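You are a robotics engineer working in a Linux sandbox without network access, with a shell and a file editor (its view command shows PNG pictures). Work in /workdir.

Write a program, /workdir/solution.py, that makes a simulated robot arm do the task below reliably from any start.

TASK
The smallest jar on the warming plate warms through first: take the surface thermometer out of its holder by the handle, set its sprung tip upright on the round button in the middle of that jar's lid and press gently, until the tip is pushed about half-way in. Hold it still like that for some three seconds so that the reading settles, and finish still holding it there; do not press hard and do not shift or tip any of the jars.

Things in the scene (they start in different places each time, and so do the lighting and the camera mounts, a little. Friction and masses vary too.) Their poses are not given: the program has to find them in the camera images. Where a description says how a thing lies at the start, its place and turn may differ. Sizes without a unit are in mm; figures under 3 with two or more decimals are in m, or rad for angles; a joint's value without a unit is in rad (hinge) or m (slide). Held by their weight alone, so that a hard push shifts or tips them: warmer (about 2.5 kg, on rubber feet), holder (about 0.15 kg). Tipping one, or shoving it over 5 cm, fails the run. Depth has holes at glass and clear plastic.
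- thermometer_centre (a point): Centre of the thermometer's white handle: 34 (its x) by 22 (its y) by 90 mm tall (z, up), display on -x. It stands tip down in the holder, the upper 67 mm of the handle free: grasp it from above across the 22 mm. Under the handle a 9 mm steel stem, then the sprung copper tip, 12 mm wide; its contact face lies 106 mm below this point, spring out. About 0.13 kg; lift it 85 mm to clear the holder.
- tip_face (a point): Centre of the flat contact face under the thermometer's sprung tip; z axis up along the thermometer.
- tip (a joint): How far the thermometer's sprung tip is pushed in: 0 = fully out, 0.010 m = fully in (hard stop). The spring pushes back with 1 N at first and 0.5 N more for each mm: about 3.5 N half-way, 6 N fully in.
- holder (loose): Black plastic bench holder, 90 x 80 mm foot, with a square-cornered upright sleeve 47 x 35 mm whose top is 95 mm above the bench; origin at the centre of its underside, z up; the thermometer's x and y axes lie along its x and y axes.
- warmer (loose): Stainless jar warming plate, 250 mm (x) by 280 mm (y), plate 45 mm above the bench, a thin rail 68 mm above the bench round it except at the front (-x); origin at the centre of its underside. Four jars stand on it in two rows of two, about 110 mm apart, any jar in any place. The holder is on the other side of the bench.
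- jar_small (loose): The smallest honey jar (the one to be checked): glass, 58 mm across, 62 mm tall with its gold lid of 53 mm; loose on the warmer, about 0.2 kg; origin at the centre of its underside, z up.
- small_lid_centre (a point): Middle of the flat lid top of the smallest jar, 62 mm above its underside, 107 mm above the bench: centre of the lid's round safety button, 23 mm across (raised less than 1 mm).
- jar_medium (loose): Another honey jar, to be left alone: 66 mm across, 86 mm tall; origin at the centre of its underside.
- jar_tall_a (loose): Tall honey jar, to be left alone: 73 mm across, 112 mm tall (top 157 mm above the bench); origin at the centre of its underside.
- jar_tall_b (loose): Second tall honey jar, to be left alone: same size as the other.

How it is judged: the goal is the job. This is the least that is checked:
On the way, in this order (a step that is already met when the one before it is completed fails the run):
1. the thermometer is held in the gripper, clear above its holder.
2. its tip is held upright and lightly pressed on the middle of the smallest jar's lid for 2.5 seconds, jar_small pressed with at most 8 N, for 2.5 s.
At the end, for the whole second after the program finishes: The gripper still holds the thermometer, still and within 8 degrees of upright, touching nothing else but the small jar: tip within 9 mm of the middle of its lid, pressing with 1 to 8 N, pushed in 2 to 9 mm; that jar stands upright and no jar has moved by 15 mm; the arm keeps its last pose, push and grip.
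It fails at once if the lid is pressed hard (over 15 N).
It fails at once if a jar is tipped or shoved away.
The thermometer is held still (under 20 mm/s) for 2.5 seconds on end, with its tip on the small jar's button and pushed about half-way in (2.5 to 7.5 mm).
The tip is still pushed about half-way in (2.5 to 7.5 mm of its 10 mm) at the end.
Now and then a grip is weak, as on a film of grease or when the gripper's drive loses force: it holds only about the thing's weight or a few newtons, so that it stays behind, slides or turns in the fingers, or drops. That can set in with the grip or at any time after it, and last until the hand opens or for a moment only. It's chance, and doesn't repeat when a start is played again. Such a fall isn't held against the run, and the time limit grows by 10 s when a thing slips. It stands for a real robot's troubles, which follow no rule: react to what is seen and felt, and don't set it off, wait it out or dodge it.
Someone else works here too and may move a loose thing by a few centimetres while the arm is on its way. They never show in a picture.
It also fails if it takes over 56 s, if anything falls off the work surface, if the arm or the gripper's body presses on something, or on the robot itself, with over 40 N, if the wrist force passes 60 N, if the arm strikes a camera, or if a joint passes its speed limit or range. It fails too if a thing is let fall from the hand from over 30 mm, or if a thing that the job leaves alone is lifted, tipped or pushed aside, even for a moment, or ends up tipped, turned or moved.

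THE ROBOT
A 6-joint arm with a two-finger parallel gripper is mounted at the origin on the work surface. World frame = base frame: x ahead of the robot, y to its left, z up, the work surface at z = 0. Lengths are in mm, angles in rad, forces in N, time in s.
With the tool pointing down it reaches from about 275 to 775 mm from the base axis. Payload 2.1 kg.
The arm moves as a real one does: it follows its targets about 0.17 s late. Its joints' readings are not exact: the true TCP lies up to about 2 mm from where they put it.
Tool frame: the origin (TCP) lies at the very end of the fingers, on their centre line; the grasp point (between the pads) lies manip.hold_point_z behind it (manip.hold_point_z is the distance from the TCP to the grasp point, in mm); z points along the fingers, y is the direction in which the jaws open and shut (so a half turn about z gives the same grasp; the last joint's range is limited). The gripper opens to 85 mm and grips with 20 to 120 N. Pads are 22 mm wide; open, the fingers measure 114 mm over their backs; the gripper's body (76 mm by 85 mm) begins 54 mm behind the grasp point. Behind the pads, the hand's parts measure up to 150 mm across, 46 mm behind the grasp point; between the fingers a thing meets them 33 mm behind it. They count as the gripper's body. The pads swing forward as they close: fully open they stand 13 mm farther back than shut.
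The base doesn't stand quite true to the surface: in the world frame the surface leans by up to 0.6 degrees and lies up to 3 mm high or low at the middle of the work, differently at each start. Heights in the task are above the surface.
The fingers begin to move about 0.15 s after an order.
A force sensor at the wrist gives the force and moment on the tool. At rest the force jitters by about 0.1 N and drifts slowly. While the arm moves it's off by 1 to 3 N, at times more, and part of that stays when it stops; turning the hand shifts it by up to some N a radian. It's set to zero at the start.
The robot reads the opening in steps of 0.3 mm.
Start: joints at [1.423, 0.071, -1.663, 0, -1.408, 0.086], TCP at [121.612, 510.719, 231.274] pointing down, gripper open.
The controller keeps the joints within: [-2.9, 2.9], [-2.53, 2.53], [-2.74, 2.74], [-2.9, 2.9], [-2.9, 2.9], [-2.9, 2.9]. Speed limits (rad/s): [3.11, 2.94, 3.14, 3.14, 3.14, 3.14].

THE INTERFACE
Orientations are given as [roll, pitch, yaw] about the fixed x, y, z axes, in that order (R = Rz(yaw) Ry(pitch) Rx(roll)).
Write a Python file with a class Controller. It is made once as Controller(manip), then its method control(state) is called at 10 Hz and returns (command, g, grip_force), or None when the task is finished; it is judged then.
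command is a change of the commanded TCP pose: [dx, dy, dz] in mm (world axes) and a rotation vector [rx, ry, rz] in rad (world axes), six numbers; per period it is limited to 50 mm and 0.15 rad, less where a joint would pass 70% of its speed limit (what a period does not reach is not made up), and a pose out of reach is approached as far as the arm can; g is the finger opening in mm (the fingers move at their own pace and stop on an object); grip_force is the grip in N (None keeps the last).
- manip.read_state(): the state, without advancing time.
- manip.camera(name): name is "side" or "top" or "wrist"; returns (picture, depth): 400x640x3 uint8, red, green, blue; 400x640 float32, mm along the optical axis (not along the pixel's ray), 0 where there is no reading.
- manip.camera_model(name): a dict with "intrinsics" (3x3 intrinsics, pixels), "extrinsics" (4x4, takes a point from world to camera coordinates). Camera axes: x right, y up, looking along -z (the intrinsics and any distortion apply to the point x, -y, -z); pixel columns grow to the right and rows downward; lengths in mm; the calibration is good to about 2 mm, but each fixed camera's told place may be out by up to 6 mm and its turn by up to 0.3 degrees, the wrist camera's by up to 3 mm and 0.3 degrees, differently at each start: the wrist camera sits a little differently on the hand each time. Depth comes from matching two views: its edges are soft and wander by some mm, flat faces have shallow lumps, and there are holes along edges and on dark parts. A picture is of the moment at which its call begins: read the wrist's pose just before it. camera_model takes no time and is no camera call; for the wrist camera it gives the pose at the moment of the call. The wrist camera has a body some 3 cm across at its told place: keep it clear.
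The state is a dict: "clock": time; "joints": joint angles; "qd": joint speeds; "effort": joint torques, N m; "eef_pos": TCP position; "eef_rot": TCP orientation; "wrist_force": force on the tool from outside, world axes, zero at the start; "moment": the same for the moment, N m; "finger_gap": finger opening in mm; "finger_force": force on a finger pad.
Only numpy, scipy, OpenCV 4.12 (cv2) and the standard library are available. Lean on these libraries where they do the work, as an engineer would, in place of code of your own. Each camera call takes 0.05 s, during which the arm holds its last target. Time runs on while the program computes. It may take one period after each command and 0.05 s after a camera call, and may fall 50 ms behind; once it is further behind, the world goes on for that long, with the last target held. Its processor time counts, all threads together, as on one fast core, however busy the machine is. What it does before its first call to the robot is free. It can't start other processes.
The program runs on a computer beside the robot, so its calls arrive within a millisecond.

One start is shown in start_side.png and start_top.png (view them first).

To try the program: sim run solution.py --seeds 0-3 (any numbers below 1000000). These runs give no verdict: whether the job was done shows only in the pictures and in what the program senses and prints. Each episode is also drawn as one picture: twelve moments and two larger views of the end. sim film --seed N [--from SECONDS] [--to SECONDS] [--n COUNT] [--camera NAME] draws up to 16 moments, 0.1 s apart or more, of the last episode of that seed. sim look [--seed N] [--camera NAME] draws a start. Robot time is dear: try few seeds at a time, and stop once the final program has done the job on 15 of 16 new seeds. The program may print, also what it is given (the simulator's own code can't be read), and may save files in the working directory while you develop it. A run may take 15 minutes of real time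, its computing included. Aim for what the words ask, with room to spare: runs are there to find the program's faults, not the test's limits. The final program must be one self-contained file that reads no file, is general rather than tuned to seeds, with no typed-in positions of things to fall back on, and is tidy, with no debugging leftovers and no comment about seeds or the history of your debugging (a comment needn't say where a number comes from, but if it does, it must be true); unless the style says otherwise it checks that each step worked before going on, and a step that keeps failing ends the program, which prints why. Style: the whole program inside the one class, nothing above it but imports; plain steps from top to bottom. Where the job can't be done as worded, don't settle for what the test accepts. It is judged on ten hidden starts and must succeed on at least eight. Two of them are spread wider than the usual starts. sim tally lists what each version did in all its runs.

View /workdir/start_side.png

View /workdir/start_top.png

```bash
cd /workdir; ls -la; sim --help; sim run --help; sim look --help; sim film --help; nproc
```

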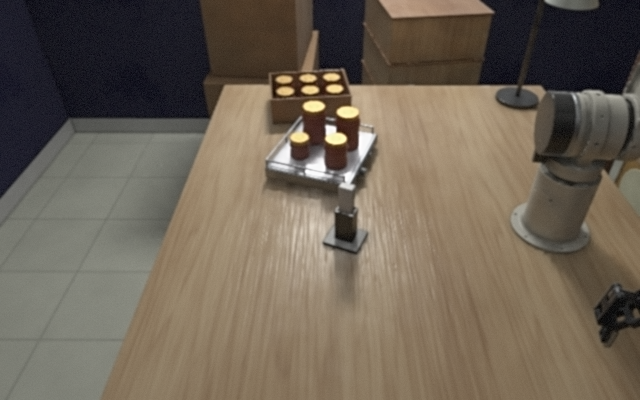

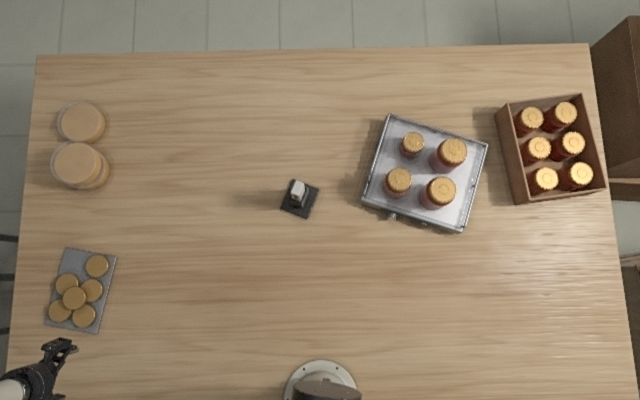

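```text
total 632
drwxr-xr-x  3 agent agent   4096 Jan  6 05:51 .
drwxr-xr-x 23 root  root    4096 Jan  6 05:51 ..
drwxr-xr-x  2 agent agent   4096 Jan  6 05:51 pics
-rw-r--r--  1 agent agent 326318 Jan  1  1970 start_side.png
-rw-r--r--  1 agent agent 306852 Jan  1  1970 start_top.png
usage: sim [-h] {run,look,film,tally} ...

positional arguments:
  {run,look,film,tally}

options:
  -h, --help            show this help message and exit
usage: sim run [-h] [--seeds SEEDS] [--film] program

positional arguments:
  program

options:
  -h, --help     show this help message and exit
  --seeds SEEDS
  --film
usage: sim look [-h] [--seed SEED] [--camera CAMERA]

options:
  -h, --help       show this help message and exit
  --seed SEED
  --camera CAMERA
usage: sim film [-h] [--seed SEED] [--from START] [--to STOP] [--n N]
                [--camera CAMERA]

options:
  -h, --help       show this help message and exit
  --seed SEED
  --from START
  --to STOP
  --n N
  --camera CAMERA
4
```

```bash
cd /workdir; for s in 1 2 3 4 5 6; do sim look --seed $s --camera top; done; sim look --seed 1 --camera wrist; ls pics; python3 -c "import cv2,scipy,numpy;print(cv2.__version__)"; python3 -c "import matplotlib; print(matplotlib.__version__)"
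```

```bash
cd /workdir; mkdir -p d; cat > cap.py <<'E'
import numpy as np, pickle, time
class Controller:
    def __init__(s,m):
        s.m=m
        print([a for a in dir(m) if not a.startswith('_')], m.hold_point_z)
    def control(s,st):
        d={'st':st}
        for c in ('top','side','wrist'):
            d[c]=(s.m.camera_model(c),)+tuple(s.m.camera(c))
        print(st); print({c:d[c][0] for c in ('top','side','wrist')})
        pickle.dump(d,open('/workdir/d/cap_%d.pkl'%(time.time()*1000),'wb'))
        return None
E
sim run cap.py --seeds 0-1; ls d
```

```text
picture: /workdir/pics/look_1.png
picture: /workdir/pics/look_2.png
picture: /workdir/pics/look_3.png
picture: /workdir/pics/look_4.png
picture: /workdir/pics/look_5.png
picture: /workdir/pics/look_6.png
picture: /workdir/pics/look_7.png
look_1.png
look_2.png
look_3.png
look_4.png
look_5.png
look_6.png
look_7.png
4.12.0
Traceback (most recent call last):
  File "<string>", line 1, in <module>
    import matplotlib; print(matplotlib.__version__)
    ^^^^^^^^^^^^^^^^^
ModuleNotFoundError: No module named 'matplotlib'
```

```text
seed 0: ran (1.45 s)
  peaks (forces smoothed over 0.04 s; joint_speed as a share of its limit): {'wrist_N': 0.02, 'joint_speed': 0.0}
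  printed:
    ['Unreachable', 'camera', 'camera_model', 'hold_point_z', 'read_state'] 18.700000000000003
    {'clock': 0.0, 'joints': array([ 1.42349439e+00,  7.09475343e-02, -1.66373577e+00,  7.22854190e-05,
           -1.40770682e+00,  8.64848903e-02]), 'qd': array([ 0.00060352, -0.00012604, -0.00062986, -0.00025003, -0.00015668,
            0.00024224]), 'effort': array([ 4.37012146e-02, -2.42136789e+01,  2.13641822e+01, -8.47038950e-01,
           -1.52970519e-02,  2.25814326e-02]), 'eef_pos': array([121.56289233, 510.52389936, 230.87126944]), 'eef_rot': array([-3.14159049e+00,  8.00648674e-04,  1.33699774e+00]), 'wrist_force': array([0., 0., 0.]), 'moment': array([-4.39764178e-05, -6.18762248e-04,  3.74295719e-04]), 'finger_force': 0.0, 'finger_gap': 85.425}
    {'top': {'intrinsics': array([[452.8236056 ,   0.        , 316.36203726],
           [  0.        , 452.8236056 , 190.8635554 ],
           [  0.        ,   0.        ,   1.        ]]), 'extrinsics': array([[-2.59878156e-02, -9.99632212e-01, -7.75080676e-03,
            -3.78912625e+00],
           [ 9.78876996e-01, -2.70195659e-02,  2.02656778e-01,
            -5.47450109e+02],
           [-2.02791667e-01, -2.32047946e-03,  9.79219156e-01,
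            -1.12840671e+03],
           [ 0.00000000e+00,  0.00000000e+00,  0.00000000e+00,
             1.00000000e+00]])}, 'side': {'intrinsics': array([[484.30368421,   0.        , 331.03299389],
           [  0.        , 484.30368421, 194.32626043],
           [  0.        ,   0.        ,   1.        ]]), 'extrinsics': array([[-9.99839842e-01, -5.64098944e-03,  1.69843896e-02,
             5.38180212e+02],
           [ 1.68831523e-02, -6.12134861e-01,  7.90573128e-01,
            -9.44491751e+01],
           [ 5.93712230e-03,  7.90733262e-01,  6.12132060e-01,
            -1.19174652e+03],
           [ 0.00000000e+00,  0.00000000e+00,  0.00000000e+00,
             1.00000000e+00]])}, 'wrist': {'intrinsics': array([[312.61077196,   0.        , 324.36566649],
           [  0.        , 312.61077196, 200.20336073],
           [  0.        ,   0.        ,   1.        ]]), 'extrinsics': array([[ 9.72803422e-01, -2.31632168e-01, -2.04141035e-04,
            -1.69646531e+01],
           [ 2.20189945e-01,  9.25021490e-01, -3.09599147e-01,
            -4.59372687e+02],
           [ 7.19019566e-02,  3.01134160e-01,  9.50867145e-01,
            -5.41675020e+02],
           [ 0.00000000e+00,  0.00000000e+00,  0.00000000e+00,
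             1.00000000e+00]])}}
seed 1: ran (1.45 s)
  peaks (forces smoothed over 0.04 s; joint_speed as a share of its limit): {'wrist_N': 0.03, 'joint_speed': 0.0}
  printed:
    ['Unreachable', 'camera', 'camera_model', 'hold_point_z', 'read_state'] 18.700000000000003
    {'clock': 0.0, 'joints': array([ 1.42350535e+00,  7.09509204e-02, -1.66333478e+00,  6.71733334e-05,
           -1.40770721e+00,  8.65037243e-02]), 'qd': array([-2.67275107e-04,  8.43141512e-05, -2.26076410e-04,  9.77334266e-05,
            8.09606059e-05,  2.46277311e-04]), 'effort': array([ -0.15169924, -24.05121625,  24.03615084,  -0.85591555,
             0.06391614,   0.05255643]), 'eef_pos': array([121.58273628, 510.68559148, 231.06960928]), 'eef_rot': array([-3.14156120e+00,  4.04483006e-04,  1.33699071e+00]), 'wrist_force': array([0., 0., 0.]), 'moment': array([0.00717181, 0.00478093, 0.00270242]), 'finger_force': 0.0, 'finger_gap': 85.425}
    {'top': {'intrinsics': array([[452.8236056 ,   0.        , 316.36203726],
           [  0.        , 452.8236056 , 190.8635554 ],
           [  0.        ,   0.        ,   1.        ]]), 'extrinsics': array([[-4.06384722e-02, -9.99137054e-01, -8.58262911e-03,
             1.96012255e+01],
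           [ 9.78391038e-01, -4.15345569e-02,  2.02548406e-01,
            -5.43506059e+02],
           [-2.02730094e-01, -1.65909627e-04,  9.79234641e-01,
            -1.14973348e+03],
           [ 0.00000000e+00,  0.00000000e+00,  0.00000000e+00,
             1.00000000e+00]])}, 'side': {'intrinsics': array([[484.30368421,   0.        , 331.03299389],
           [  0.        , 484.30368421, 194.32626043],
           [  0.        ,   0.        ,   1.        ]]), 'extrinsics': array([[-9.99652493e-01,  2.47792953e-02, -8.99327298e-03,
             5.37374758e+02],
           [-2.22989620e-02, -6.12938438e-01,  7.89815945e-01,
            -6.45379412e+01],
           [ 1.40587598e-02,  7.89742019e-01,  6.13277991e-01,
            -1.21511452e+03],
           [ 0.00000000e+00,  0.00000000e+00,  0.00000000e+00,
             1.00000000e+00]])}, 'wrist': {'intrinsics': array([[312.61077196,   0.        , 324.36566649],
           [  0.        , 312.61077196, 200.20336073],
           [  0.        ,   0.        ,   1.        ]]), 'extrinsics': array([[ 9.72804255e-01, -2.31628628e-01, -2.42896344e-04,
            -1.69383675e+01],
           [ 2.20205411e-01,  9.25152753e-01, -3.09195666e-01,
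            -4.59631679e+02],
           [ 7.18432843e-02,  3.00733373e-01,  9.50998413e-01,
            -5.41749635e+02],
           [ 0.00000000e+00,  0.00000000e+00,  0.00000000e+00,
             1.00000000e+00]])}}
2 run
cap_1799214751685.pkl
cap_1799214753077.pkl
```

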